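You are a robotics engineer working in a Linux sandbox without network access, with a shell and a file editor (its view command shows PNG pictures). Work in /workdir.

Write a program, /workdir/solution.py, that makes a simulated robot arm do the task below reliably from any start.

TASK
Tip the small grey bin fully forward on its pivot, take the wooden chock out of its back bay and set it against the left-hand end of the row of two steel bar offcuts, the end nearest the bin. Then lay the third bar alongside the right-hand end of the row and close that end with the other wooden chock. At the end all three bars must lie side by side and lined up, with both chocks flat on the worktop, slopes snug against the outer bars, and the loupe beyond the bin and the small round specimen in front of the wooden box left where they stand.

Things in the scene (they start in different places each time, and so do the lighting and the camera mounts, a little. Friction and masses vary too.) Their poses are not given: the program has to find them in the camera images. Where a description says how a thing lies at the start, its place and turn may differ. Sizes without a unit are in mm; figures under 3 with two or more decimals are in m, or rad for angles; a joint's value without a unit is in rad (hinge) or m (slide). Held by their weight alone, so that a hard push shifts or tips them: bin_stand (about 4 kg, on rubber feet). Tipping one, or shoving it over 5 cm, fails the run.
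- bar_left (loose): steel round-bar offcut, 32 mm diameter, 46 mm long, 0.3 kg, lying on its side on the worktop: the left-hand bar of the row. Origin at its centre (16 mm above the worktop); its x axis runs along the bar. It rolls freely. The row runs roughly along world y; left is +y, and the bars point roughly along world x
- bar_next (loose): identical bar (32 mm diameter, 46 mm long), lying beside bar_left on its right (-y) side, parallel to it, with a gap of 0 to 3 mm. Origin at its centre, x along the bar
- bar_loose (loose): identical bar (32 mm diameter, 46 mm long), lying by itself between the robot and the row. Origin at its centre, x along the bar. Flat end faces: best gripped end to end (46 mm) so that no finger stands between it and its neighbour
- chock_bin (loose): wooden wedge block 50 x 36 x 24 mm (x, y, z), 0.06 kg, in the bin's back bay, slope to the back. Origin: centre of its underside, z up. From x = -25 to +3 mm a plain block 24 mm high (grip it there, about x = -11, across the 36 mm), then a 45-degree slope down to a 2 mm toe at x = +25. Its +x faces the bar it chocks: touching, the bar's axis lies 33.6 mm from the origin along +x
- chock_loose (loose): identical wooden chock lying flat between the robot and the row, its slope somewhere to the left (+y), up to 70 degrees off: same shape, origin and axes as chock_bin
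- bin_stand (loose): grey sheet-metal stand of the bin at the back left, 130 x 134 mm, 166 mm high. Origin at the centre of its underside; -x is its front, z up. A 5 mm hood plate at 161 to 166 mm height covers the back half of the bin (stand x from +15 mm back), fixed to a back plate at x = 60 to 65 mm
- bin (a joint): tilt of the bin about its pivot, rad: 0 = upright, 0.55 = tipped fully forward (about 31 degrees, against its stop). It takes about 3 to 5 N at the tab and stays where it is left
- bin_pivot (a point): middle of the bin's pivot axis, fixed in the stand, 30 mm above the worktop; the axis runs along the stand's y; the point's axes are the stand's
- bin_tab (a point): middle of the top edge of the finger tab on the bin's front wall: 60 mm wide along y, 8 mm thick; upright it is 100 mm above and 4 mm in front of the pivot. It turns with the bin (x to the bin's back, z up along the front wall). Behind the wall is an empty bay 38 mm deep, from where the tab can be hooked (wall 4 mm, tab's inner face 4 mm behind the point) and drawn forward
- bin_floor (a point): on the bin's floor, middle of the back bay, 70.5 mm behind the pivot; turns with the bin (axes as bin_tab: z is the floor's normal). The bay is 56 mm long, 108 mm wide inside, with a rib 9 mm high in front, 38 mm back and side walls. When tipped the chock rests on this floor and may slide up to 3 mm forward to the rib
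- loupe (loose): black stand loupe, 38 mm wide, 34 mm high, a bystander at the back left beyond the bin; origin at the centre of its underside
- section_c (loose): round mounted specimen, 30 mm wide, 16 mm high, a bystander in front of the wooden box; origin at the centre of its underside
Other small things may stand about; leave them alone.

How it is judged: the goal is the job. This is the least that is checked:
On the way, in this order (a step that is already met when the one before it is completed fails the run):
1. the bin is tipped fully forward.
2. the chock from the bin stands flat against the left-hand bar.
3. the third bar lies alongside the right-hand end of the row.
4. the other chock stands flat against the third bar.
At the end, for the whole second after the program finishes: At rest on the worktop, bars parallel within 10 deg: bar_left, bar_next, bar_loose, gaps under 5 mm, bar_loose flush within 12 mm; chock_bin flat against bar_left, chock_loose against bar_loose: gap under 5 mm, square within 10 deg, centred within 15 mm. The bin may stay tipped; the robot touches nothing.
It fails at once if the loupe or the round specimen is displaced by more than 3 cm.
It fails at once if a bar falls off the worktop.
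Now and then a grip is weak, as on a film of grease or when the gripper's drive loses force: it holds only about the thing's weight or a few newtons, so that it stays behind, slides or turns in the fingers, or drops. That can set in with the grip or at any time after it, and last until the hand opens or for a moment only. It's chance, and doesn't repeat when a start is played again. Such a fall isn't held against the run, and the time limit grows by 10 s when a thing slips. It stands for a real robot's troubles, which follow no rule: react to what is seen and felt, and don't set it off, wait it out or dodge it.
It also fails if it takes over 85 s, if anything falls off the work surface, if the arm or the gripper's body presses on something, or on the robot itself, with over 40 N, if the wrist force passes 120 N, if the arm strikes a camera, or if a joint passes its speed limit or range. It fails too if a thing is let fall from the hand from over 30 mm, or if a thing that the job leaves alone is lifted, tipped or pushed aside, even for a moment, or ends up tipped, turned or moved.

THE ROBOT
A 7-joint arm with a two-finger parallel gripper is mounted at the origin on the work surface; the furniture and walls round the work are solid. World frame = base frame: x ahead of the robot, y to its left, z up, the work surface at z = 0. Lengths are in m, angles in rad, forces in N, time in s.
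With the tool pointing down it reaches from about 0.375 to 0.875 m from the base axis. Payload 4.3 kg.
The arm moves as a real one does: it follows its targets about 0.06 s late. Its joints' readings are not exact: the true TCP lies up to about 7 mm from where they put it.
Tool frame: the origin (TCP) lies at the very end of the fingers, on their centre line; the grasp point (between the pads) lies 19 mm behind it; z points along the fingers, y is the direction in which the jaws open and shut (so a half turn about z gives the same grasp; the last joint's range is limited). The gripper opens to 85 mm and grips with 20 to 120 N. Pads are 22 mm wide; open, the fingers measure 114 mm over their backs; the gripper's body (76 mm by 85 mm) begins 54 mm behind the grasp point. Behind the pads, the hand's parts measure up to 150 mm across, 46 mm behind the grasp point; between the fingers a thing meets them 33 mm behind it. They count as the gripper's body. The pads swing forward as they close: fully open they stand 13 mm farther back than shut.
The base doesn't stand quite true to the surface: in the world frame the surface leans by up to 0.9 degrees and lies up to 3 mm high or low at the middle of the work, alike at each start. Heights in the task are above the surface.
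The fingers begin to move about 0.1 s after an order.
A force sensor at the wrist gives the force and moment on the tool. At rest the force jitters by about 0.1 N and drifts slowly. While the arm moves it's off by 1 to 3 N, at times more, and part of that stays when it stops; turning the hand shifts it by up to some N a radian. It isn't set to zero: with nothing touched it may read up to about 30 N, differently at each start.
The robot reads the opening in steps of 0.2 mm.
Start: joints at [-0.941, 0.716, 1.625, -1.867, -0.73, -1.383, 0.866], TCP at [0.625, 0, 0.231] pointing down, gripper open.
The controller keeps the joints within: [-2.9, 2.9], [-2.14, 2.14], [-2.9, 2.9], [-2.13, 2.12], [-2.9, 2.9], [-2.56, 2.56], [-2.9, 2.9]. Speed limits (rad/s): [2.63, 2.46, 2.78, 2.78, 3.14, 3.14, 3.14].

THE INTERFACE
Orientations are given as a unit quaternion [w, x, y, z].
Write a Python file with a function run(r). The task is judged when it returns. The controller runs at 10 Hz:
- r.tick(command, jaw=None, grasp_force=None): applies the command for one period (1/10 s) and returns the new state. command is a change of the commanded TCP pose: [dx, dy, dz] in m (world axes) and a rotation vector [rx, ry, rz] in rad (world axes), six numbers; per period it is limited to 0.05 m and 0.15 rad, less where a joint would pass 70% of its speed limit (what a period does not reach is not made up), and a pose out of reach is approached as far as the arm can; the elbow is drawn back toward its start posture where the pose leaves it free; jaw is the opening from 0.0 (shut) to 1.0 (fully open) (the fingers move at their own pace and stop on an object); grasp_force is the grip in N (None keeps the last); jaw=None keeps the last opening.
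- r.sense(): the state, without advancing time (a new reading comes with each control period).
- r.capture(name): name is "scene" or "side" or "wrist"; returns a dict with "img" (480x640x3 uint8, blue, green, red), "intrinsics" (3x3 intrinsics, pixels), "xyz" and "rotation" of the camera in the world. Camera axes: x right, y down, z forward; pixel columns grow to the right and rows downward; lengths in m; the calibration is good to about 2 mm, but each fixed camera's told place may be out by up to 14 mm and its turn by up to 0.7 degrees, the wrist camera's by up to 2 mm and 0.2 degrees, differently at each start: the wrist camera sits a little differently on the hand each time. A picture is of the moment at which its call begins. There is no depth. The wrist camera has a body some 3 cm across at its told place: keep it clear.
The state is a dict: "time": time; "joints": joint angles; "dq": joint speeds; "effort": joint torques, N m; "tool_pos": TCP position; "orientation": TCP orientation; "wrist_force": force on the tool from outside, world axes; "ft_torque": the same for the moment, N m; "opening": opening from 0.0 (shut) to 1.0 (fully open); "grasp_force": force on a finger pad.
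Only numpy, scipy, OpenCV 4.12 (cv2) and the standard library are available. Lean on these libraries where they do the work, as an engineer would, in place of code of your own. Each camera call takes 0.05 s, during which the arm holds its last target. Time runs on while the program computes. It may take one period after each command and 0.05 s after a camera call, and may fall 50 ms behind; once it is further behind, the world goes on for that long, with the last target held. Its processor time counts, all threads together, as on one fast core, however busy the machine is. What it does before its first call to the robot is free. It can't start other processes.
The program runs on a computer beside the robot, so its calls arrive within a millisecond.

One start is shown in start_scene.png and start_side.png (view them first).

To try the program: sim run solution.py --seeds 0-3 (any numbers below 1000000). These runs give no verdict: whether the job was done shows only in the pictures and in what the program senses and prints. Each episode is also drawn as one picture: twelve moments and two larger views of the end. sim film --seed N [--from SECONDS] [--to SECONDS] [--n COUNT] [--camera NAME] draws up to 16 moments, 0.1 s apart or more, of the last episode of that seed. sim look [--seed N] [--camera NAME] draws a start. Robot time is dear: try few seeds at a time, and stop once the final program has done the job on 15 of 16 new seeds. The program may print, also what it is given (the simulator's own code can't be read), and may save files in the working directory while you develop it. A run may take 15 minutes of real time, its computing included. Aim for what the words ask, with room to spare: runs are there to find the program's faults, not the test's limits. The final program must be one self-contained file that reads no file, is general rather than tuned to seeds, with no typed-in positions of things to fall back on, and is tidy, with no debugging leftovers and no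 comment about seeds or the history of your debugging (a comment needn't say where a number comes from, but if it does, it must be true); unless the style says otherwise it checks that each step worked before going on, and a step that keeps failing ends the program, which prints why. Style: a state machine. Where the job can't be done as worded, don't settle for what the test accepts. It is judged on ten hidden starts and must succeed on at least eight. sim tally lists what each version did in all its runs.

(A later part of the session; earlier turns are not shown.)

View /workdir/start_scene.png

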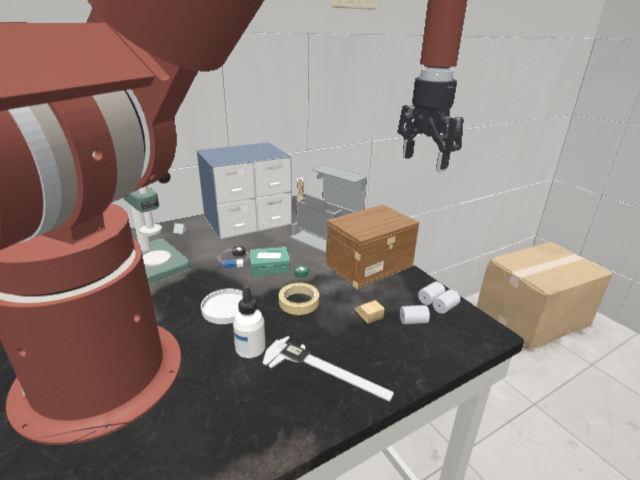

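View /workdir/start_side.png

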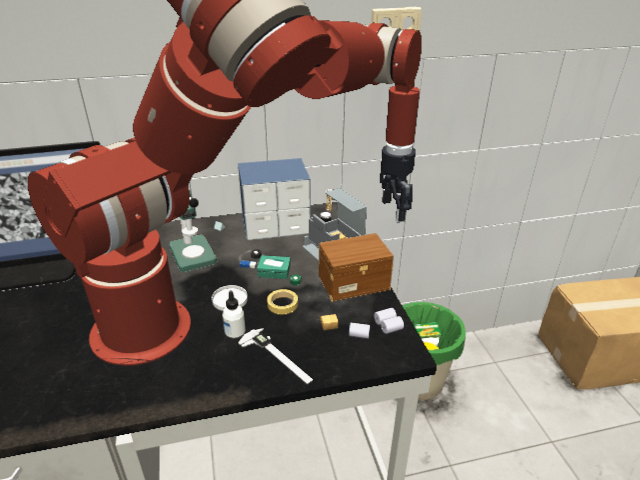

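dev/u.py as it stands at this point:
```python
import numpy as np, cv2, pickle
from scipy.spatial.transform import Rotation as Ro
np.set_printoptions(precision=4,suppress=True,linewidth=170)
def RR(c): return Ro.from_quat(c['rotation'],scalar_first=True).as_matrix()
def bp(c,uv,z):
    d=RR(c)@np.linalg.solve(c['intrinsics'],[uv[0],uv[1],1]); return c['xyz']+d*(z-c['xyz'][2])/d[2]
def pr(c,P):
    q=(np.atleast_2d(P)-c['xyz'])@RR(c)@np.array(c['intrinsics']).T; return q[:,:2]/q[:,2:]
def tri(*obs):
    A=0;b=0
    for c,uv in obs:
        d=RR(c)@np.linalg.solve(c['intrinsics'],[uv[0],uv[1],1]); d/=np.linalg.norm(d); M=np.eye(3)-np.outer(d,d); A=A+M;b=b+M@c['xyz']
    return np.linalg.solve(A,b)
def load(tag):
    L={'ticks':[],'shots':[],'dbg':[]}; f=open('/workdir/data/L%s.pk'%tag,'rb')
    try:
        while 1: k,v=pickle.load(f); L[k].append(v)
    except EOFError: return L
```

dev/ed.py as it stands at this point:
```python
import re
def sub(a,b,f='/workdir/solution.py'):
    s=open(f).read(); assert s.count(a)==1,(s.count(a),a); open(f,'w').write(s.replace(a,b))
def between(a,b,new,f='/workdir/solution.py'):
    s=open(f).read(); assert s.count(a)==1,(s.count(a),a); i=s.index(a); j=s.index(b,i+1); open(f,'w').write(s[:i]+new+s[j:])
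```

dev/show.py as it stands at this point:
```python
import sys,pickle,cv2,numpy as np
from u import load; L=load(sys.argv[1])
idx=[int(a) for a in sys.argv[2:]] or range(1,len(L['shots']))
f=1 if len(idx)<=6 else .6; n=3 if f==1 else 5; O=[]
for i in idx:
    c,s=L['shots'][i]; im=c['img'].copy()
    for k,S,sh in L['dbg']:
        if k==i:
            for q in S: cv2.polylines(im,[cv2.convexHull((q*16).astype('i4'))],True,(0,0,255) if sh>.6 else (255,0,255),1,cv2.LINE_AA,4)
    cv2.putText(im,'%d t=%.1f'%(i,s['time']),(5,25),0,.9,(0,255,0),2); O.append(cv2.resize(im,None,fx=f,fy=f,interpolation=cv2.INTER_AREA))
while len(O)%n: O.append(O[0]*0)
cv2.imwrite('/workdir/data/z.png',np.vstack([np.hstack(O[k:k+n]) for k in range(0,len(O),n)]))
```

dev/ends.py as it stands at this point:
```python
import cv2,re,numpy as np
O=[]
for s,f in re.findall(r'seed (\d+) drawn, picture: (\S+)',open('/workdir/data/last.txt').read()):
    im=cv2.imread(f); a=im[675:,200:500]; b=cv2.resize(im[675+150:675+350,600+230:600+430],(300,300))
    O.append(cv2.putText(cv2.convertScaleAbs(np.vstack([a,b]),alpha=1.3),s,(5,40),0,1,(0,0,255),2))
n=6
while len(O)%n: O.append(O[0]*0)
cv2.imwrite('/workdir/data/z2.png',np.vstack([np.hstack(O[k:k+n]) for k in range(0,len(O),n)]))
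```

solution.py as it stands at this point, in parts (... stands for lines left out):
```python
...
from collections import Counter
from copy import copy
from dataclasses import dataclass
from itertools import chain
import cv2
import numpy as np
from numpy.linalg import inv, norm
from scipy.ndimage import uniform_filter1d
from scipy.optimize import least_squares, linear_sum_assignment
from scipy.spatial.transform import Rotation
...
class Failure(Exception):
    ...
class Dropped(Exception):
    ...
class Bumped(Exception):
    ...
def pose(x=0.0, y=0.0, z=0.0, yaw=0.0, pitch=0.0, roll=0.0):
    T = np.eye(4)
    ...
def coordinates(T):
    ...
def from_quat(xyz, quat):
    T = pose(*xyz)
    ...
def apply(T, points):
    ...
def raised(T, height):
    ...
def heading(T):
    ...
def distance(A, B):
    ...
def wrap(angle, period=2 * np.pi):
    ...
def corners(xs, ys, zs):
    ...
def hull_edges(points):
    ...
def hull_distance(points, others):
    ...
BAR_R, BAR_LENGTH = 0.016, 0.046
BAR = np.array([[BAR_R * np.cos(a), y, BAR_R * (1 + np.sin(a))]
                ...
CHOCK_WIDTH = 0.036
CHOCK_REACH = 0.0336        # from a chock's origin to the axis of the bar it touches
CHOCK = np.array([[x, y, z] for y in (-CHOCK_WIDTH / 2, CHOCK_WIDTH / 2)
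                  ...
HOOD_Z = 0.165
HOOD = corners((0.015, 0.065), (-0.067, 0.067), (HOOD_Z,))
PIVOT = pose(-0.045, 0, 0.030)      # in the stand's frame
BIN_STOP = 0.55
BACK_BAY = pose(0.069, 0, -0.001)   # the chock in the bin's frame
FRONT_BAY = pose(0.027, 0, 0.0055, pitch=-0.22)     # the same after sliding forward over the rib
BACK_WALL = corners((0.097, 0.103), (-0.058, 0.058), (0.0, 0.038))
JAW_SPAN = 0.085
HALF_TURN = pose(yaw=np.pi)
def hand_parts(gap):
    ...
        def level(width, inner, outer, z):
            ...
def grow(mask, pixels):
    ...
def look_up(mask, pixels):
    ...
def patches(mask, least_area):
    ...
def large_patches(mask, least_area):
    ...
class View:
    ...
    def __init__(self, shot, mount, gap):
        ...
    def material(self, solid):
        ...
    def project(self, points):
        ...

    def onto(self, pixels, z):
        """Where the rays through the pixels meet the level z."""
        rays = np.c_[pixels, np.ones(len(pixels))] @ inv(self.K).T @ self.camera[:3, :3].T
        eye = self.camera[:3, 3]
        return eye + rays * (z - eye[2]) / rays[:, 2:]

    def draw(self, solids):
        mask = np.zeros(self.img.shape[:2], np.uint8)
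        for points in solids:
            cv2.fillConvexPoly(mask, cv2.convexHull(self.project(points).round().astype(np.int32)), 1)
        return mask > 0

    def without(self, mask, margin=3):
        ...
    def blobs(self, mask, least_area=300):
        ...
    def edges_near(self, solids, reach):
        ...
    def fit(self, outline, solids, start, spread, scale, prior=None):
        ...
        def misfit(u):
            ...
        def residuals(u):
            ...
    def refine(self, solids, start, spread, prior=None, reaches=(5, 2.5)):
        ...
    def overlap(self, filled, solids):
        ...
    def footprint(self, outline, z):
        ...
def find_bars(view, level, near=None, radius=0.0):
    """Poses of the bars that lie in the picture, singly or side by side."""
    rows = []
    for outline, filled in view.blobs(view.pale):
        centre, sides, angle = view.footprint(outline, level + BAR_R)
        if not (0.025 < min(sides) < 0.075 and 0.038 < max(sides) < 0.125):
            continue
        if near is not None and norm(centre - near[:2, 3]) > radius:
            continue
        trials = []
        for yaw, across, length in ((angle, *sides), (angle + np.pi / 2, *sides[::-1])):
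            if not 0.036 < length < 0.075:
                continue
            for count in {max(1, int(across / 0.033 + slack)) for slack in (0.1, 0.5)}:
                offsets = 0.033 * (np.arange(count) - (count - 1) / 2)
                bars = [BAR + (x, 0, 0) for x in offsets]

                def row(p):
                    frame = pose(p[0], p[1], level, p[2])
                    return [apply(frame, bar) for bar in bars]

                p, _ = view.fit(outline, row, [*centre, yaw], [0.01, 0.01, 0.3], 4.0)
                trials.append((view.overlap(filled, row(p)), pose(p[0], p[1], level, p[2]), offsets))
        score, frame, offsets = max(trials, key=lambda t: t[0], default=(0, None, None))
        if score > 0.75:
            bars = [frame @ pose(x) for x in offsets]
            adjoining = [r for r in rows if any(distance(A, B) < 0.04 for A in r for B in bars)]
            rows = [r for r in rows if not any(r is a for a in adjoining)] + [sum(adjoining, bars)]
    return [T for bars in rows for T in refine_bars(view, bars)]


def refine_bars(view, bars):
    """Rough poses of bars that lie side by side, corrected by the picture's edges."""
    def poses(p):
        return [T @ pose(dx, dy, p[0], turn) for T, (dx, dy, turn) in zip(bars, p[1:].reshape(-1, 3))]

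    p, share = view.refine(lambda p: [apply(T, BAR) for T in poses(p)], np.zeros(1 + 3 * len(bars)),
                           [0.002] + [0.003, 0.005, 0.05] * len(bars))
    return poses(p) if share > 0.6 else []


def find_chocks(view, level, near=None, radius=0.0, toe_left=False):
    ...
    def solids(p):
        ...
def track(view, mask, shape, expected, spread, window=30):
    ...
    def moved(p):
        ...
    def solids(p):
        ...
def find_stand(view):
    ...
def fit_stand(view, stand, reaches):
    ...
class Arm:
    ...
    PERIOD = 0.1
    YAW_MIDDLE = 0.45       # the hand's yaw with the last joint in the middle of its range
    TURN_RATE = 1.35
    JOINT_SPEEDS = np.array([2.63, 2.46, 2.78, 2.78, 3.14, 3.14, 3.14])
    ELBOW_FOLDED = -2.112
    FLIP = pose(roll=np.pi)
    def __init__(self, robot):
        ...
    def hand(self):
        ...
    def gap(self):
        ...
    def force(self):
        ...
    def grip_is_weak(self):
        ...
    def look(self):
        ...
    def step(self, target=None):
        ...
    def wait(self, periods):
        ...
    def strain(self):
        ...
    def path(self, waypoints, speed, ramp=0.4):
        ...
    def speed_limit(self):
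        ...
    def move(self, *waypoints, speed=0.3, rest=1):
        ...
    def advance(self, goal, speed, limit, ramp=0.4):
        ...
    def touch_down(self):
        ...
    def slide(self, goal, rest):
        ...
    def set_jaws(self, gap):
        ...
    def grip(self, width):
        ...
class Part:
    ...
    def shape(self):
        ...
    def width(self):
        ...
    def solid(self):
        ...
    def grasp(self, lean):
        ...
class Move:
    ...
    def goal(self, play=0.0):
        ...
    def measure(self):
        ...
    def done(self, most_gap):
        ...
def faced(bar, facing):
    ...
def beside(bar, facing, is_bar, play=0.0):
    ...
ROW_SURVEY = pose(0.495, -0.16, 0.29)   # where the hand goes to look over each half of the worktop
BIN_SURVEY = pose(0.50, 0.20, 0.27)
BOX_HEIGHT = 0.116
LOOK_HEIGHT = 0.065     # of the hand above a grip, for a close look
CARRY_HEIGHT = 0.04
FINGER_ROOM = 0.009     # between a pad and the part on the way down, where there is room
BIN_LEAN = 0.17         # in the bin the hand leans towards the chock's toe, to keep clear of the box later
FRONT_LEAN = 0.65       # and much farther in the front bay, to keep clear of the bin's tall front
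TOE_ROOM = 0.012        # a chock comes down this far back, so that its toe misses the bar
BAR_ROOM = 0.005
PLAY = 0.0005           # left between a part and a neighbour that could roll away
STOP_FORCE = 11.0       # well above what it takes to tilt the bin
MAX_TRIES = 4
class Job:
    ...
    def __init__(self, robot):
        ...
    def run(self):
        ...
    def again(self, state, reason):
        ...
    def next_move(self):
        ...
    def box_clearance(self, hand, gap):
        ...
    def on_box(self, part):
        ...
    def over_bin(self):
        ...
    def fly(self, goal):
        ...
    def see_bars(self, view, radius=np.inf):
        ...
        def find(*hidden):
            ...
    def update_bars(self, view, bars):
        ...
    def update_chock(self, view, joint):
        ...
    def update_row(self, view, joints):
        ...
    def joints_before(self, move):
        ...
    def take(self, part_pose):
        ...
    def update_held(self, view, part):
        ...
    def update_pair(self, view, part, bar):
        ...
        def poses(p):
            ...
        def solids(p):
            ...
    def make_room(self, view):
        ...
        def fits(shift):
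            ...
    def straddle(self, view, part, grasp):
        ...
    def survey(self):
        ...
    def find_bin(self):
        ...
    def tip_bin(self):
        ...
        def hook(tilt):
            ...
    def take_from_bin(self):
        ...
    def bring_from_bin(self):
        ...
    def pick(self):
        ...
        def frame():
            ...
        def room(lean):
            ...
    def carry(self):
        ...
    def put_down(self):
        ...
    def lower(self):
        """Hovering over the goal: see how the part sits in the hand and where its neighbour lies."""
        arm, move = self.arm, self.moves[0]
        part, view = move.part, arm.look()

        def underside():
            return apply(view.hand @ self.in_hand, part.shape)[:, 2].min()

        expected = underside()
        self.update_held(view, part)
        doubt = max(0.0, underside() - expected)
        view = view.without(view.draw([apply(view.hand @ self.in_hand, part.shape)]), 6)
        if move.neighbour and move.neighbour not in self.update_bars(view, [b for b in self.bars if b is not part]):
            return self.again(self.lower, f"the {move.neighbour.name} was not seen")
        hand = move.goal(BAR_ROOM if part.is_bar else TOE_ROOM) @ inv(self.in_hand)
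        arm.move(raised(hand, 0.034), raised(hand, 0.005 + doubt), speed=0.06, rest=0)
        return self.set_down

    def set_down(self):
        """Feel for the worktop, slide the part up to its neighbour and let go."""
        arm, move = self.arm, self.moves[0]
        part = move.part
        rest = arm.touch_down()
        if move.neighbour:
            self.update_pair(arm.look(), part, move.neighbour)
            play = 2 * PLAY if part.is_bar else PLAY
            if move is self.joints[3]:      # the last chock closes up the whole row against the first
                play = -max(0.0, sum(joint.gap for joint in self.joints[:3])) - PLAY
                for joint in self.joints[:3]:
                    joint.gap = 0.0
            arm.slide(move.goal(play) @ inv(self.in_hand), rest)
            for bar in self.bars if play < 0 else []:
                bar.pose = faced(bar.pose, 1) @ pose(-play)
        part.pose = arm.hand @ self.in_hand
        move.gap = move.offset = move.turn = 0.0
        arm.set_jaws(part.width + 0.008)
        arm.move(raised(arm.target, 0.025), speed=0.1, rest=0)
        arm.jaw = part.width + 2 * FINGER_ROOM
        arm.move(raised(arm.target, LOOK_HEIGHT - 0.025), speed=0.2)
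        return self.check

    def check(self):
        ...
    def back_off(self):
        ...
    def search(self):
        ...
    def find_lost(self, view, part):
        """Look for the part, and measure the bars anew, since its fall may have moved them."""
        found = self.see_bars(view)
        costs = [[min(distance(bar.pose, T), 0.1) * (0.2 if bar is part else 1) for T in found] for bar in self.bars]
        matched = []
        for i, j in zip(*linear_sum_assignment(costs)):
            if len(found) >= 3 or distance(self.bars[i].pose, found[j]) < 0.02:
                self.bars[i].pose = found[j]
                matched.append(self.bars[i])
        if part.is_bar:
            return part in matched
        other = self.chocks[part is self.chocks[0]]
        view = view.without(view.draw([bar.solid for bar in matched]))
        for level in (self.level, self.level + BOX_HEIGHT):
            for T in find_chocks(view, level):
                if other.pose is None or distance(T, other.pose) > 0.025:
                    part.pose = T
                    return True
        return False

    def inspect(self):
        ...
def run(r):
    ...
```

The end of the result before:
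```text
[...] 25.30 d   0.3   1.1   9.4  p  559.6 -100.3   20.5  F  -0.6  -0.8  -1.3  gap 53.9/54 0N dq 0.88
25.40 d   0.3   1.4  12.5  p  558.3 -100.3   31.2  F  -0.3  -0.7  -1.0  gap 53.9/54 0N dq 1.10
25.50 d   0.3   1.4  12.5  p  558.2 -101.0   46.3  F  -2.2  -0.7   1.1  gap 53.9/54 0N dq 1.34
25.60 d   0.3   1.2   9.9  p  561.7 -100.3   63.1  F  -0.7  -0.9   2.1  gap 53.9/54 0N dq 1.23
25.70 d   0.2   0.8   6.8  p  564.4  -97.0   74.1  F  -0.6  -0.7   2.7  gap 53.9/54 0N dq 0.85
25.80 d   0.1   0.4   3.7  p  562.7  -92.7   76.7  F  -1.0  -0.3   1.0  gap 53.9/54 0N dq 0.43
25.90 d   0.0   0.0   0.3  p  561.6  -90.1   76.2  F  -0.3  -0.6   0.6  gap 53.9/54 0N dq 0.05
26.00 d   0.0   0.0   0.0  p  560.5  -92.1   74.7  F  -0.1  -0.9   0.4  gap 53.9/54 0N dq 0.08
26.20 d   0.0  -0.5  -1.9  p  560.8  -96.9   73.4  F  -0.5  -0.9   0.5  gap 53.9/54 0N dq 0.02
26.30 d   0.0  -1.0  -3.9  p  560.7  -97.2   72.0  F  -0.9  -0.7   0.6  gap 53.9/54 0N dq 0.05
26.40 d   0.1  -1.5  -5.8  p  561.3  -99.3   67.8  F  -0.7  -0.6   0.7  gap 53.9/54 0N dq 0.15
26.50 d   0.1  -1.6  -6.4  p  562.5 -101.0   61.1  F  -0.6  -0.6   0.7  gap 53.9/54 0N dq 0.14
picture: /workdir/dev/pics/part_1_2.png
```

```bash
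cd /workdir/dev && python3 - <<'E'
import sys,glob; sys.path.insert(0,'..')
from u import *; import solution as S
from solution import *
def H(s): return from_quat(s['tool_pos'],s['orientation'])@Arm.FLIP
def mk(L,i):
    c,s=L['shots'][i]; m=inv(H(s))@from_quat(c['xyz'],c['rotation']); return View(c,m,s['opening']*.085)
for f in sorted(glob.glob('../data/L*.pk')):
    tag=f[-8:-3]; L=load(tag); o=[]
    for i in range(1,len(L['shots'])):
        v=mk(L,i)
        for T in find_bars(v,0,v.hand,.14):
            q=v.project(apply(T,BAR)); out=max(0,-q.min(),q[:,0].max()-640,q[:,1].max()-480)
            h=look_up(v.hidden,q).mean()
            if out>0 or h>.3: o.append('%d:out%d,h%.2f(%.3f,%.3f)'%(i,out,h,*T[:2,3]))
    print(tag,*o)
E
```

```text
01896 6:out11,h0.21(0.549,-0.197) 11:out0,h0.60(0.535,-0.234) 16:out33,h0.42(0.549,-0.161)
02514 2:out0,h0.38(0.547,-0.070) 5:out0,h0.62(0.539,-0.108) 8:out0,h0.58(0.538,-0.112) 9:out73,h0.50(0.502,-0.234) 13:out5,h0.15(0.534,-0.147) 14:out5,h0.12(0.533,-0.148) 19:out0,h0.60(0.525,-0.186) 25:out29,h0.40(0.535,-0.111)
02639 4:out0,h0.69(0.427,0.232) 6:out7,h0.12(0.565,-0.150) 11:out0,h0.71(0.556,-0.191) 17:out21,h0.35(0.572,-0.117)
02722 7:out13,h0.21(0.570,-0.143) 12:out0,h0.58(0.559,-0.185) 17:out26,h0.33(0.570,-0.111)
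02995 5:out18,h0.29(0.558,-0.161) 6:out9,h0.19(0.558,-0.161) 14:out0,h0.60(0.563,-0.205) 16:out4,h0.62(0.436,-0.325) 16:out0,h0.65(0.434,-0.292) 16:out49,h0.35(0.571,-0.200) 16:out28,h0.35(0.567,-0.166) 19:out0,h0.08(0.560,-0.167) 20:out26,h0.38(0.551,-0.127)
03275 5:out11,h0.21(0.560,-0.187) 6:out4,h0.10(0.559,-0.187) 9:out0,h0.38(0.418,-0.050) 10:out0,h0.38(0.559,-0.235) 11:out0,h0.69(0.565,-0.223) 19:out15,h0.29(0.554,-0.149)
03327 6:out27,h0.31(0.448,-0.051) 7:out1,h0.10(0.552,-0.185) 8:out32,h0.50(0.448,-0.050) 14:out0,h0.69(0.544,-0.226)
03887 2:out0,h0.40(0.599,-0.077) 5:out0,h0.67(0.594,-0.105) 10:out5,h0.17(0.593,-0.141) 11:out7,h0.15(0.591,-0.141) 16:out0,h0.60(0.587,-0.181) 19:out76,h0.50(0.599,-0.176) 22:out30,h0.42(0.591,-0.105)
04050 2:out0,h0.40(0.457,-0.210) 5:out0,h0.69(0.567,-0.190) 11:out2,h0.12(0.571,-0.183) 13:out44,h0.40(0.570,-0.187) 13:out61,h0.50(0.577,-0.155) 16:out0,h0.67(0.562,-0.222) 22:out35,h0.42(0.577,-0.146)
04215 2:out49,h0.50(0.457,-0.075) 5:out0,h0.69(0.582,-0.107) 6:out53,h0.50(0.456,-0.075) 10:out10,h0.21(0.579,-0.143) 11:out15,h0.21(0.578,-0.143) 16:out0,h0.71(0.574,-0.181) 18:out43,h0.40(0.577,-0.177) 18:out74,h0.50(0.581,-0.144) 22:out32,h0.42(0.582,-0.104)
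04378 5:out0,h0.69(0.548,-0.106) 10:out12,h0.21(0.554,-0.141) 11:out7,h0.15(0.553,-0.141) 14:out0,h0.40(0.414,-0.042) 15:out0,h0.40(0.553,-0.191) 16:out0,h0.71(0.558,-0.179) 22:out31,h0.42(0.548,-0.107)
04544 9:out0,h0.08(0.554,-0.179) 14:out0,h0.65(0.552,-0.216) 16:out40,h0.38(0.558,-0.147) 20:out26,h0.38(0.554,-0.139)
04793 3:out0,h0.42(0.510,-0.070) 5:out0,h0.62(0.504,-0.105) 10:out29,h0.27(0.411,-0.070) 10:out10,h0.17(0.508,-0.142) 11:out16,h0.17(0.508,-0.143) 16:out0,h0.58(0.510,-0.183) 18:out34,h0.27(0.511,-0.179) 19:out47,h0.31(0.511,-0.179) 21:out7,h0.08(0.507,-0.146) 22:out35,h0.42(0.505,-0.106)
04932 8:out16,h0.15(0.570,-0.139) 10:out53,h0.31(0.570,-0.139) 11:out78,h0.46(0.572,-0.139) 13:out0,h0.69(0.565,-0.177) 19:out19,h0.31(0.575,-0.102)
05060 5:out0,h0.62(0.600,-0.189) 10:out6,h0.21(0.606,-0.184) 11:out11,h0.21(0.605,-0.184) 12:out47,h0.50(0.500,-0.079) 19:out65,h0.38(0.601,-0.215) 22:out32,h0.42(0.609,-0.146)
05262 5:out19,h0.29(0.595,-0.146) 6:out11,h0.21(0.594,-0.146) 11:out0,h0.62(0.588,-0.182) 17:out24,h0.38(0.597,-0.107)
05467 2:out0,h0.38(0.567,-0.078) 5:out0,h0.65(0.561,-0.108) 10:out3,h0.12(0.556,-0.144) 11:out3,h0.10(0.555,-0.144) 16:out0,h0.58(0.548,-0.181) 21:out26,h0.33(0.558,-0.107)
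06004 6:out10,h0.21(0.594,-0.140) 14:out0,h0.69(0.598,-0.176) 18:out7,h0.21(0.592,-0.104)
06011 2:out0,h0.33(0.567,-0.071) 3:out0,h0.42(0.567,-0.070) 5:out0,h0.56(0.571,-0.105) 10:out5,h0.17(0.576,-0.143) 11:out7,h0.17(0.575,-0.143) 12:out42,h0.33(0.423,-0.041) 16:out0,h0.62(0.575,-0.183) 22:out32,h0.42(0.565,-0.107)
```

```bash
cd /workdir/dev && python3 - <<'E'
from ed import *
sub('''    return [T for bars in rows for T in refine_bars(view, bars)]
''','''    return [T for bars in rows for T in refine_bars(view, bars) if shows_both_ends(view, T)]


def shows_both_ends(view, bar):
    """A bar with an end outside the picture can't be placed along its length."""
    rims = view.project(apply(bar, BAR)).reshape(2, -1, 2)
    return ((rims > 0) & (rims < view.hidden.shape[::-1])).all(2).mean(1).min() > 0.4
''')
sub('''        if move.neighbour and move.neighbour not in self.update_bars(view, [b for b in self.bars if b is not part]):
''','''        lying = [bar for bar in self.bars if bar is not part]
        if move.neighbour and move.neighbour not in self.update_bars(view, lying):
            arm.move(raised(arm.target, 0.02), speed=0.1, rest=2)
''')
sub('''            for bar in self.bars if play < 0 else []:
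                bar.pose = faced(bar.pose, 1) @ pose(-play)
''','''            if play < 0:
                for bar in self.bars:
                    bar.pose = faced(bar.pose, 1) @ pose(-play)
''')
E
python3 - <<'E'
import sys,glob; sys.path.insert(0,'..')
from u import *; import solution as S
from solution import *
def H(s): return from_quat(s['tool_pos'],s['orientation'])@Arm.FLIP
def mk(L,i):
    c,s=L['shots'][i]; m=inv(H(s))@from_quat(c['xyz'],c['rotation']); return View(c,m,s['opening']*.085)
f0=S.shows_both_ends; S.shows_both_ends=lambda *a:True
for f in sorted(glob.glob('../data/L*.pk')):
    tag=f[-8:-3]; L=load(tag); o=[]
    for i in range(1,len(L['shots'])):
        v=mk(L,i)
        for T in find_bars(v,0,v.hand,.14):
            if not f0(v,T): o.append('%d:(%.3f,%.3f)'%(i,*T[:2,3]))
    print(tag,*o)
E
awk 'length>115{print FILENAME":"FNR": "length}' ../solution.py; python3 -m pyflakes ../solution.py; grep -n "print(" ../solution.py
```

```text
01896
02514 9:(0.502,-0.234)
02639
02722
02995 16:(0.571,-0.200) 16:(0.567,-0.166)
03275
03327
03887 19:(0.599,-0.176)
04050 13:(0.570,-0.187) 13:(0.577,-0.155)
04215 2:(0.457,-0.075) 6:(0.456,-0.075) 18:(0.577,-0.177) 18:(0.581,-0.144)
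04378
04544 16:(0.558,-0.147)
04793 19:(0.511,-0.179)
04932 10:(0.570,-0.139) 11:(0.572,-0.139)
05060 12:(0.500,-0.079) 19:(0.601,-0.215)
05262
05467
06004
06011 12:(0.423,-0.041)
../solution.py:1101: 117
283:    def footprint(self, outline, z):
293:        centre, sides, angle = view.footprint(outline, level + BAR_R)
343:        centre, sides, angle = view.footprint(outline, level + 0.012)
689:            print(f"{self.arm.state['time']:5.1f} s  {state.__name__}")
704:        print(f"         {reason}; trying again")
1127:            print("Done: gaps of", ", ".join(f"{max(0, joint.gap) * 1000:.1f}" for joint in self.joints), "mm.")
1138:        print(f"Stopped: {reason}.")
```

```bash
cd /workdir/dev && python3 show.py 03327 6 7 8
```

View /workdir/data/z.png

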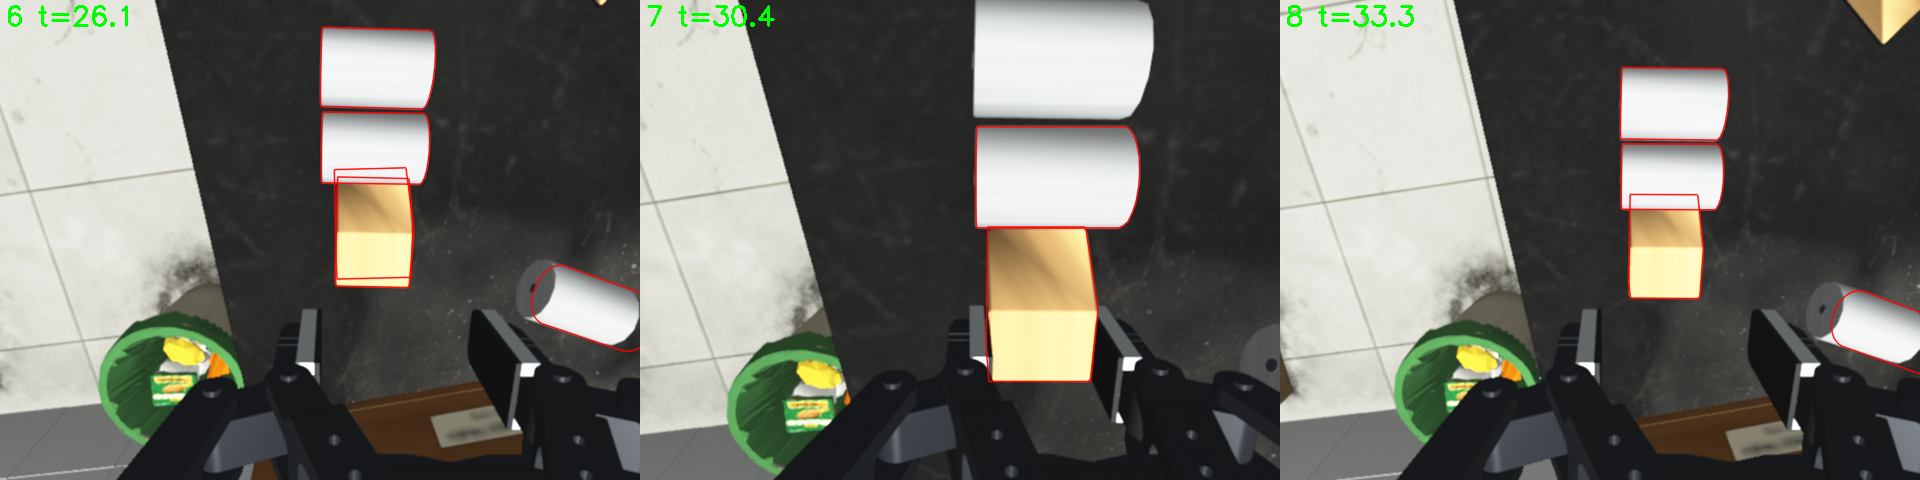

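```bash
cd /workdir/dev && python3 - <<'E'
from ed import *
between('''    return [T for bars in rows for T in refine_bars(view, bars) if shows''','def refine_bars','''    bars = [T for row in rows for T in refine_bars(view, row)]
    return [T for T in bars if not view.cuts_off(apply(T, BAR))]


''')
sub('''    def draw(self, solids):''','''    def cuts_off(self, solid):
        """Whether a solid runs off the side of the picture, where it can't be placed well."""
        columns = self.project(solid)[:, 0]
        return columns.min() < 0 or columns.max() > self.img.shape[1]

    def draw(self, solids):''')
sub('''    bars = [T for row in rows for T in refine_bars(view, row)]
    return [T for T in bars if''','''    found = [T for bars in rows for T in refine_bars(view, bars)]
    return [T for T in found if''')
sub('''        costs = [[min(distance(bar.pose, T), 0.1) * (0.2 if bar is part else 1) for T in found] for bar in self.bars]
''','''        costs = [[min(distance(bar.pose, T), 0.1) * (0.2 if bar is part else 1) for T in found]
                 for bar in self.bars]
''')
E
sed -n '440,560p;640,780p' ../solution.py; for n in $(grep -oP "^(def |class )?\K[A-Za-z_]+(?=( =|\(|:))|^    def \K\w+" ../solution.py | sort -u); do c=$(grep -cw $n ../solution.py); [ $c -lt 2 ] && echo unused $n; done
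```

```bash
cd /workdir && sim run solution.py --seeds 100-107 > data/last.txt; cp data/last.txt data/f1.txt; grep -E "^seed|peaks|again|Done|Stopped|Error|Trace|File" data/last.txt | grep -v drawn | sed 's/(forces smoothed.*limit)//'; cd dev; python3 ends.py
```

View /workdir/data/z2.png

```text
        self.target, self.speed = self.hand, 0.0
        shot = robot.capture("wrist")
        self.mount = inv(self.hand) @ from_quat(shot["xyz"], shot["rotation"])
        self.jaw, self.squeeze = JAW_SPAN, 28.0
        self.held_width = None
        self.idle_force = self.force

    @property
    def hand(self):
        return from_quat(self.state["tool_pos"], self.state["orientation"]) @ self.FLIP

    @property
    def gap(self):
        return self.state["opening"] * JAW_SPAN

    @property
    def force(self):
        return np.asarray(self.state["wrist_force"])

    @property
    def grip_is_weak(self):
        return self.state["grasp_force"] < 0.6 * self.squeeze

    def look(self):
        return View(self.robot.capture("wrist"), self.mount, self.gap)

    def step(self, target=None):
        target = self.target if target is None else target
        turn = Rotation.from_matrix(target[:3, :3] @ self.target[:3, :3].T).as_rotvec()
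        self.state = self.robot.tick(np.r_[target[:3, 3] - self.target[:3, 3], turn],
                                     jaw=self.jaw / JAW_SPAN, grasp_force=self.squeeze)
        self.speed = norm(target[:3, 3] - self.target[:3, 3]) / self.PERIOD
        self.target = target
        if self.held_width and self.gap < self.held_width - 0.006:
            self.held_width = None
            raise Dropped

    def wait(self, periods):
        for _ in range(periods):
            self.step()

    def strain(self):
        """The fastest joint's speed as a share of its limit."""
        return np.max(np.abs(self.state["dq"]) / self.JOINT_SPEEDS)

    def path(self, waypoints, speed, ramp=0.4):
        """Poses, one a period, along the waypoints: corners rounded, ends eased, joints not rushed."""
        points = np.array([coordinates(T) for T in (self.target, *waypoints)])
        points[:, 3] = wrap(points[:, 3] - self.YAW_MIDDLE) + self.YAW_MIDDLE
        legs = np.diff(points, axis=0)
        lengths = np.maximum(norm(legs[:, :3], axis=1), norm(legs[:, 3:], axis=1) * speed / self.TURN_RATE)
        marks = np.r_[0, np.cumsum(lengths + 1e-6)]
        along = np.linspace(0, marks[-1], int(marks[-1] / 0.001) + 2)
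        line = np.column_stack([np.interp(along, marks, column) for column in points.T])
        half = min(12, len(line) - 1)
        line = np.pad(line, ((half, half), (0, 0)), "reflect", reflect_type="odd")
        line = uniform_filter1d(line, 2 * half + 1, axis=0)[half:-half]
        travel = norm(np.gradient(line[:, :3], along, axis=0), axis=1) + 1e-3
        done, pace, gain = 0.0, 0.0, speed * self.PERIOD / ramp
        while done < marks[-1]:
            top = min(speed, self.speed_limit() / np.interp(done, along, travel))
            if self.strain() > 0.5:
                top = min(top, max(0.02, pace * 0.45 / self.strain()))
            braking = np.sqrt(2 * gain / self.PERIOD * (marks[-1] - done) + gain ** 2 / 4) - gain / 2
            pace = min(pace + gain, max(top, pace - 2 * gain), max(braking, 0.004))
            done += pace * self.PERIOD
            yield pose(*(np.interp(done, along, column) for column in line.T))

    def speed_limit(self):
        """With the wrist straight or the elbow folded, small moves of the hand swing the whole arm."""
        elbow, wrist = np.asarray(self.state["joints"])[[3, 5]]
        if abs(wrist) < 0.3:
            return 0.07
        if elbow < self.ELBOW_FOLDED:
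            return np.clip(1.3 * self.speed * min(1, 0.3 / (self.strain() + 1e-3)), 0.04, 0.14)
        return 0.06 if elbow + 0.2 * self.state["dq"][3] < self.ELBOW_FOLDED else np.inf

    def move(self, *waypoints, speed=0.3, rest=1):
        """Go through the waypoints, and make up what the joints' limits held back."""
        goal = waypoints[-1]
        for _ in range(3):
            rushed, rest_force = False, self.force
            for T in self.path(waypoints, speed):
                before = self.hand
                self.step(T)
                if norm(self.force - rest_force) > 30 and norm(self.force - self.idle_force) > 30:
                    self.step(before)
                    raise Bumped
                rushed |= self.strain() > 0.72
            self.wait(rest)
            if not rushed and norm(goal[:3, 3] - self.hand[:3, 3]) < 0.009:
                return
            self.wait(8)
            if norm(goal[:3, 3] - self.hand[:3, 3]) < 0.002:
                return
            self.target, waypoints, speed = self.hand, [goal], 0.06
        raise Failure("a pose is out of the arm's reach")

    def advance(self, goal, speed, limit, ramp=0.4):
        """Go straight to the goal unless the force against the way rises by limit. True if it did."""
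        way = goal[:3, 3] - self.target[:3, 3]
        way /= norm(way) + 1e-9
        rest = self.force
        for T in chain(self.path([goal], speed, ramp), [goal]):
            self.step(T)
            if (rest - self.force) @ way > limit:
                return True
        return False

    def touch_down(self):
        """Sink slowly until the worktop is felt. Returns the vertical force from before the touch."""
        rest = self.force[2]
        if not self.advance(raised(self.target, -0.022), 0.0045, 3, ramp=0.1):
            raise Bumped
        self.step(raised(self.target, 0.0005 + min((self.force[2] - rest) / 50e3, 0.001)))
        return rest

    def slide(self, goal, rest):
        """Move level to the goal, keeping the held part resting lightly on the worktop."""
        goal = raised(goal, self.target[2, 3] - goal[2, 3])
        lift = 0.0
    def done(self, most_gap):
        return abs(self.gap) < most_gap and abs(self.offset) < 0.007 and abs(self.turn) < 0.09


def faced(bar, facing):
    """A bar's pose with x pointing left (+1) or right (-1)."""
    return bar if bar[1, 0] * facing > 0 else bar @ HALF_TURN


def beside(bar, facing, is_bar, play=0.0):
    """The pose of a part that faces a bar and touches it, but for the play."""
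    return faced(bar, facing) @ pose(-(2 * BAR_R if is_bar else CHOCK_REACH) - play)


ROW_SURVEY = pose(0.495, -0.16, 0.29)   # where the hand goes to look over each half of the worktop
BIN_SURVEY = pose(0.50, 0.20, 0.27)
BOX_HEIGHT = 0.116
LOOK_HEIGHT = 0.065     # of the hand above a grip, for a close look
CARRY_HEIGHT = 0.04
FINGER_ROOM = 0.009     # between a pad and the part on the way down, where there is room
BIN_LEAN = 0.17         # in the bin the hand leans towards the chock's toe, to keep clear of the box later
FRONT_LEAN = 0.65       # and much farther in the front bay, to keep clear of the bin's tall front
TOE_ROOM = 0.012        # a chock comes down this far back, so that its toe misses the bar
BAR_ROOM = 0.005
PLAY = 0.0005           # left between a part and a neighbour that could roll away
STOP_FORCE = 11.0       # well above what it takes to tilt the bin
MAX_TRIES = 4


class Job:
    """The state machine: each state is a method that returns the next one, None at the end."""

    def __init__(self, robot):
        self.arm = Arm(robot)
        self.bars = [Part(name, True) for name in ("left-hand bar", "next bar", "third bar")]
        self.chocks = [Part(name, False) for name in ("bin's chock", "loose chock")]
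        left, middle, right = self.bars
        self.joints = [Move(middle, 1, left), Move(self.chocks[0], -1, left),
                       Move(right, 1, middle), Move(self.chocks[1], 1, right)]
        self.moves = self.joints[1:]    # still to do, the current one first
        self.level = 0.0                # of the worktop round the row
        self.box = np.zeros((0, 2))     # outline of the wooden box on the worktop
        self.stand = None
        self.in_hand = None             # pose of the held part in the hand frame
        self.troubles = Counter()

    def run(self):
        state = self.survey
        while state:
            print(f"{self.arm.state['time']:5.1f} s  {state.__name__}")
            try:
                state = state()
            except Dropped:
                self.moves[0].part.pose = self.arm.hand @ self.in_hand
                state = self.again(self.take_from_bin if self.over_bin() else self.search,
                                   f"the {self.moves[0].part.name} slipped from the fingers")
            except Bumped:
                state = self.again(self.back_off, "the hand ran into something")

    def again(self, state, reason):
        """Go back to a state, unless the same trouble keeps coming up."""
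        self.troubles[reason] += 1
        if self.troubles[reason] >= MAX_TRIES:
            raise Failure(reason)
        print(f"         {reason}; trying again")
        return state

    # -- helpers

    def next_move(self):
        if not self.moves:
            return self.inspect
        return self.find_bin if self.moves[0].part.pose is None else self.pick

    def box_clearance(self, hand, gap):
        """Distance from the wooden box of those parts of the hand that reach below its top."""
        camera = self.arm.mount[:3, 3] + corners(*[(-0.015, 0.015)] * 3)
        solids = [apply(hand, part) for part in (camera, *hand_parts(gap))]
        return min((hull_distance(s[:, :2], self.box).min() for s in solids
                    if len(self.box) and s[:, 2].min() < self.level + BOX_HEIGHT + 0.01), default=1.0)

    def on_box(self, part):
        return part.pose[2, 3] > self.level + BOX_HEIGHT / 2

    def over_bin(self):
        return self.stand is not None and distance(self.arm.hand, self.stand @ PIVOT) < 0.075

    def fly(self, goal):
        """Go to a pose by a way that passes above the wooden box."""
        ends = [raised(T, max(0.0, self.level + BOX_HEIGHT + 0.015 - T[2, 3])) for T in (self.arm.target, goal)]
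        near_box = min(self.box_clearance(T, JAW_SPAN) for T in (self.arm.target, goal)) < 0.05
        self.arm.move(*(ends if near_box or distance(*ends) > 0.2 else []), goal)

    def see_bars(self, view, radius=np.inf):
        """Poses of the bars round the hand, even if the one being moved lies out of line against the row."""
        def find(*hidden):
            rest = view.without(view.draw([apply(T, BAR) for T in hidden]), 5) if hidden else view
            return find_bars(rest, self.level, view.hand, radius)

        found = find()
        if len(found) < 2 and self.moves and self.moves[0].part.is_bar:
            stray = find(*(bar.pose for bar in self.bars if bar is not self.moves[0].part))
            found = max(found, stray and stray + find(*stray), key=len)
        return found

    def update_bars(self, view, bars):
        """Measure anew the given bars, which lie about where they were. Returns those that were seen."""
        found, seen = self.see_bars(view, 0.14), []
        for bar in bars:
            T = min(found, key=lambda T: distance(T, bar.pose), default=None)
            if T is not None and distance(T, bar.pose) < 0.018:
                found = [other for other in found if other is not T]
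                bar.pose = T
                seen.append(bar)
        return seen

    def update_chock(self, view, joint):
        """Measure anew a chock that stands against its bar, the toe hidden under it."""
        expected = joint.goal(joint.gap) @ pose(y=joint.offset, yaw=joint.turn)
        if look_up(view.hidden, view.project(apply(expected, [[-0.028, 0, 0.024]])))[0]:
            return False
        view = view.without(view.draw([bar.solid for bar in self.bars]))
        found = track(view, view.wood, CHOCK, expected, [0.006, 0.006, 0.0002, 0.15, 0, 0])
        if found is not None:
            joint.part.pose = found
        return found is not None

    def update_row(self, view, joints):
        """Measure the given joints of the row. Returns those that were seen."""
        seen = self.update_bars(view, self.bars)
        joints = [joint for joint in joints if joint.neighbour in (None, *seen)
                  and (joint.part in seen if joint.part.is_bar else self.update_chock(view, joint))]
        for joint in joints:
            joint.measure()
        return joints

    def joints_before(self, move):
        return self.joints[:self.joints.index(move)] if move in self.joints else []

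    def take(self, part_pose):
        """Note how a part sits in the jaws, which have centred it as they closed."""
```

```text
seed 100: ran (63.7 s)
  peaks : {'wrist_N': 29.64, 'joint_speed': 0.64}
    Done: gaps of 0.0, 0.8, 0.0, 1.1 mm.
seed 101: ran (56.75 s)
  peaks : {'wrist_N': 31.54, 'joint_speed': 0.54}
             the row is not closed; trying again
    Done: gaps of 0.7, 0.4, 0.0, 1.6 mm.
seed 102: ran (72.1 s)
  peaks : {'wrist_N': 30.5, 'joint_speed': 0.56}
             the row is not closed; trying again
    Done: gaps of 0.4, 0.3, 0.0, 1.9 mm.
seed 103: ran (50.45 s)
  peaks : {'wrist_N': 30.05, 'joint_speed': 0.57}
    Done: gaps of 0.0, 0.6, 0.0, 1.0 mm.
seed 104: ran (50.15 s)
  peaks : {'wrist_N': 29.05, 'joint_speed': 0.52}
    Done: gaps of 0.9, 0.2, 0.0, 2.1 mm.
seed 105: ran (66.7 s)
  peaks : {'wrist_N': 30.51, 'joint_speed': 0.59}
    Done: gaps of 0.2, 0.5, 0.0, 1.0 mm.
seed 106: ran (68.65 s)
  peaks : {'wrist_N': 31.86, 'joint_speed': 0.56}
             three bars and one chock were not found; trying again
             three bars and one chock were not found; trying again
             three bars and one chock were not found; trying again
    Done: gaps of 0.4, 0.3, 0.0, 0.7 mm.
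seed 107: ran (66.08 s, 0.08 s of it while the program computed)
  peaks : {'wrist_N': 31.09, 'joint_speed': 0.53}
    Done: gaps of 0.4, 0.3, 0.0, 0.8 mm.
```

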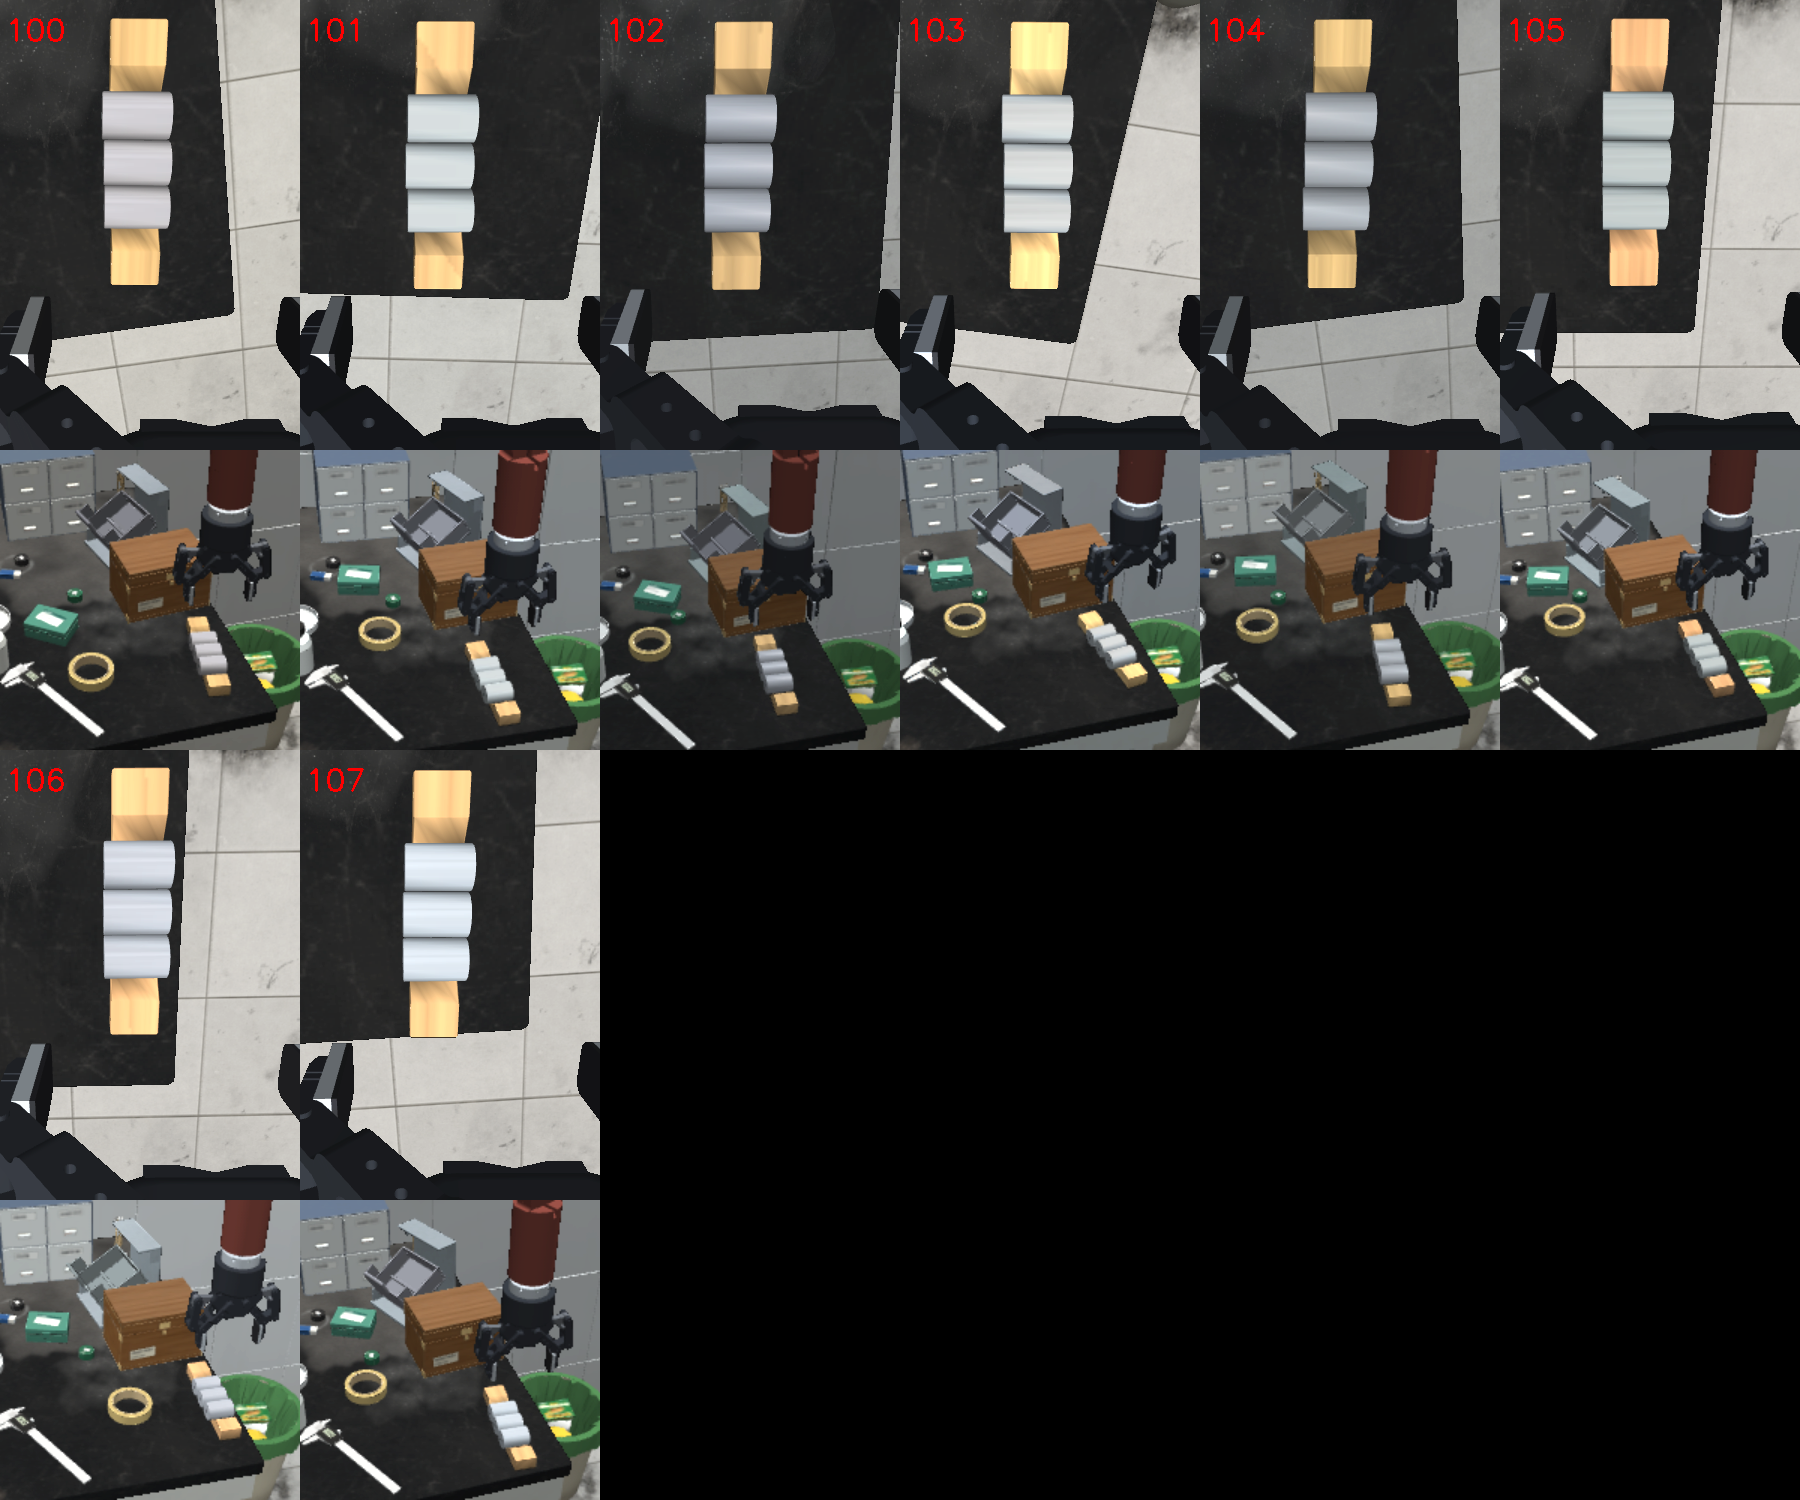

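```bash
cd /workdir && cat solution.py dev/wrap.py > dev/t.py && cat >> dev/t.py <<'E'

def _run(r):
    j=Job(r)
    for k in range(4): print(j.survey().__name__)
    j.arm.move(pose(0.04,0,0)@ROW_SURVEY); j.arm.look()
E
sim run dev/t.py --seeds 106 > data/last.txt; cat data/last.txt; cd dev; python3 show.py $(grep TAG ../data/last.txt | awk '{print $2}')
```

View /workdir/data/z.png

```text
seed 106: ran (6.12 s, 0.17 s of it while the program computed)
  peaks (forces smoothed over 0.04 s; joint_speed as a share of its limit): {'wrist_N': 2.08, 'joint_speed': 0.48}
  printed:
    TAG 05803
           1 refine 1.0 [-0.0003 -0.0001 -0.0006  0.0064]
           1 refine 1.0 [ 0.0003 -0.      0.0001  0.0024 -0.0005  0.0001 -0.0004]
             three bars and one chock were not found; trying again
    survey
           2 refine 1.0 [-0.0004 -0.0001 -0.0005  0.0086]
           2 refine 0.98 [ 0.0002 -0.0001  0.0001  0.0039 -0.0004  0.0001 -0.0036]
             three bars and one chock were not found; trying again
    survey
           3 refine 1.0 [-0.0001 -0.     -0.0005  0.0052]
           3 refine 1.0 [-0.     -0.0004  0.0002  0.0098  0.0002  0.0001  0.0018]
           3 refine 0.2 [ 0.4186 -0.0378  0.001   1.6112]
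           3 refine 0.14 [ 0.4158 -0.0391  0.0013  2.9286]
             three bars and one chock were not found; trying again
    survey
           4 refine 0.42 [ 0.0003  0.0014  0.0035  0.0031 -0.001  -0.0035 -0.0074  0.0008 -0.0048 -0.0044]
           4 refine 0.98 [-0.     -0.0002 -0.0006  0.009 ]
           4 refine 1.0 [-0.0001 -0.0013 -0.0002 -0.0451  0.0002  0.0007 -0.0423]
           4 refine 0.97 [ 0.4188 -0.0349 -0.0008  0.5355]
           4 refine 0.36 [ 0.4121 -0.0329 -0.0004  1.9506]
    pick
seed 106 drawn, picture: /workdir/pics/film_51_106.png
1 run
```

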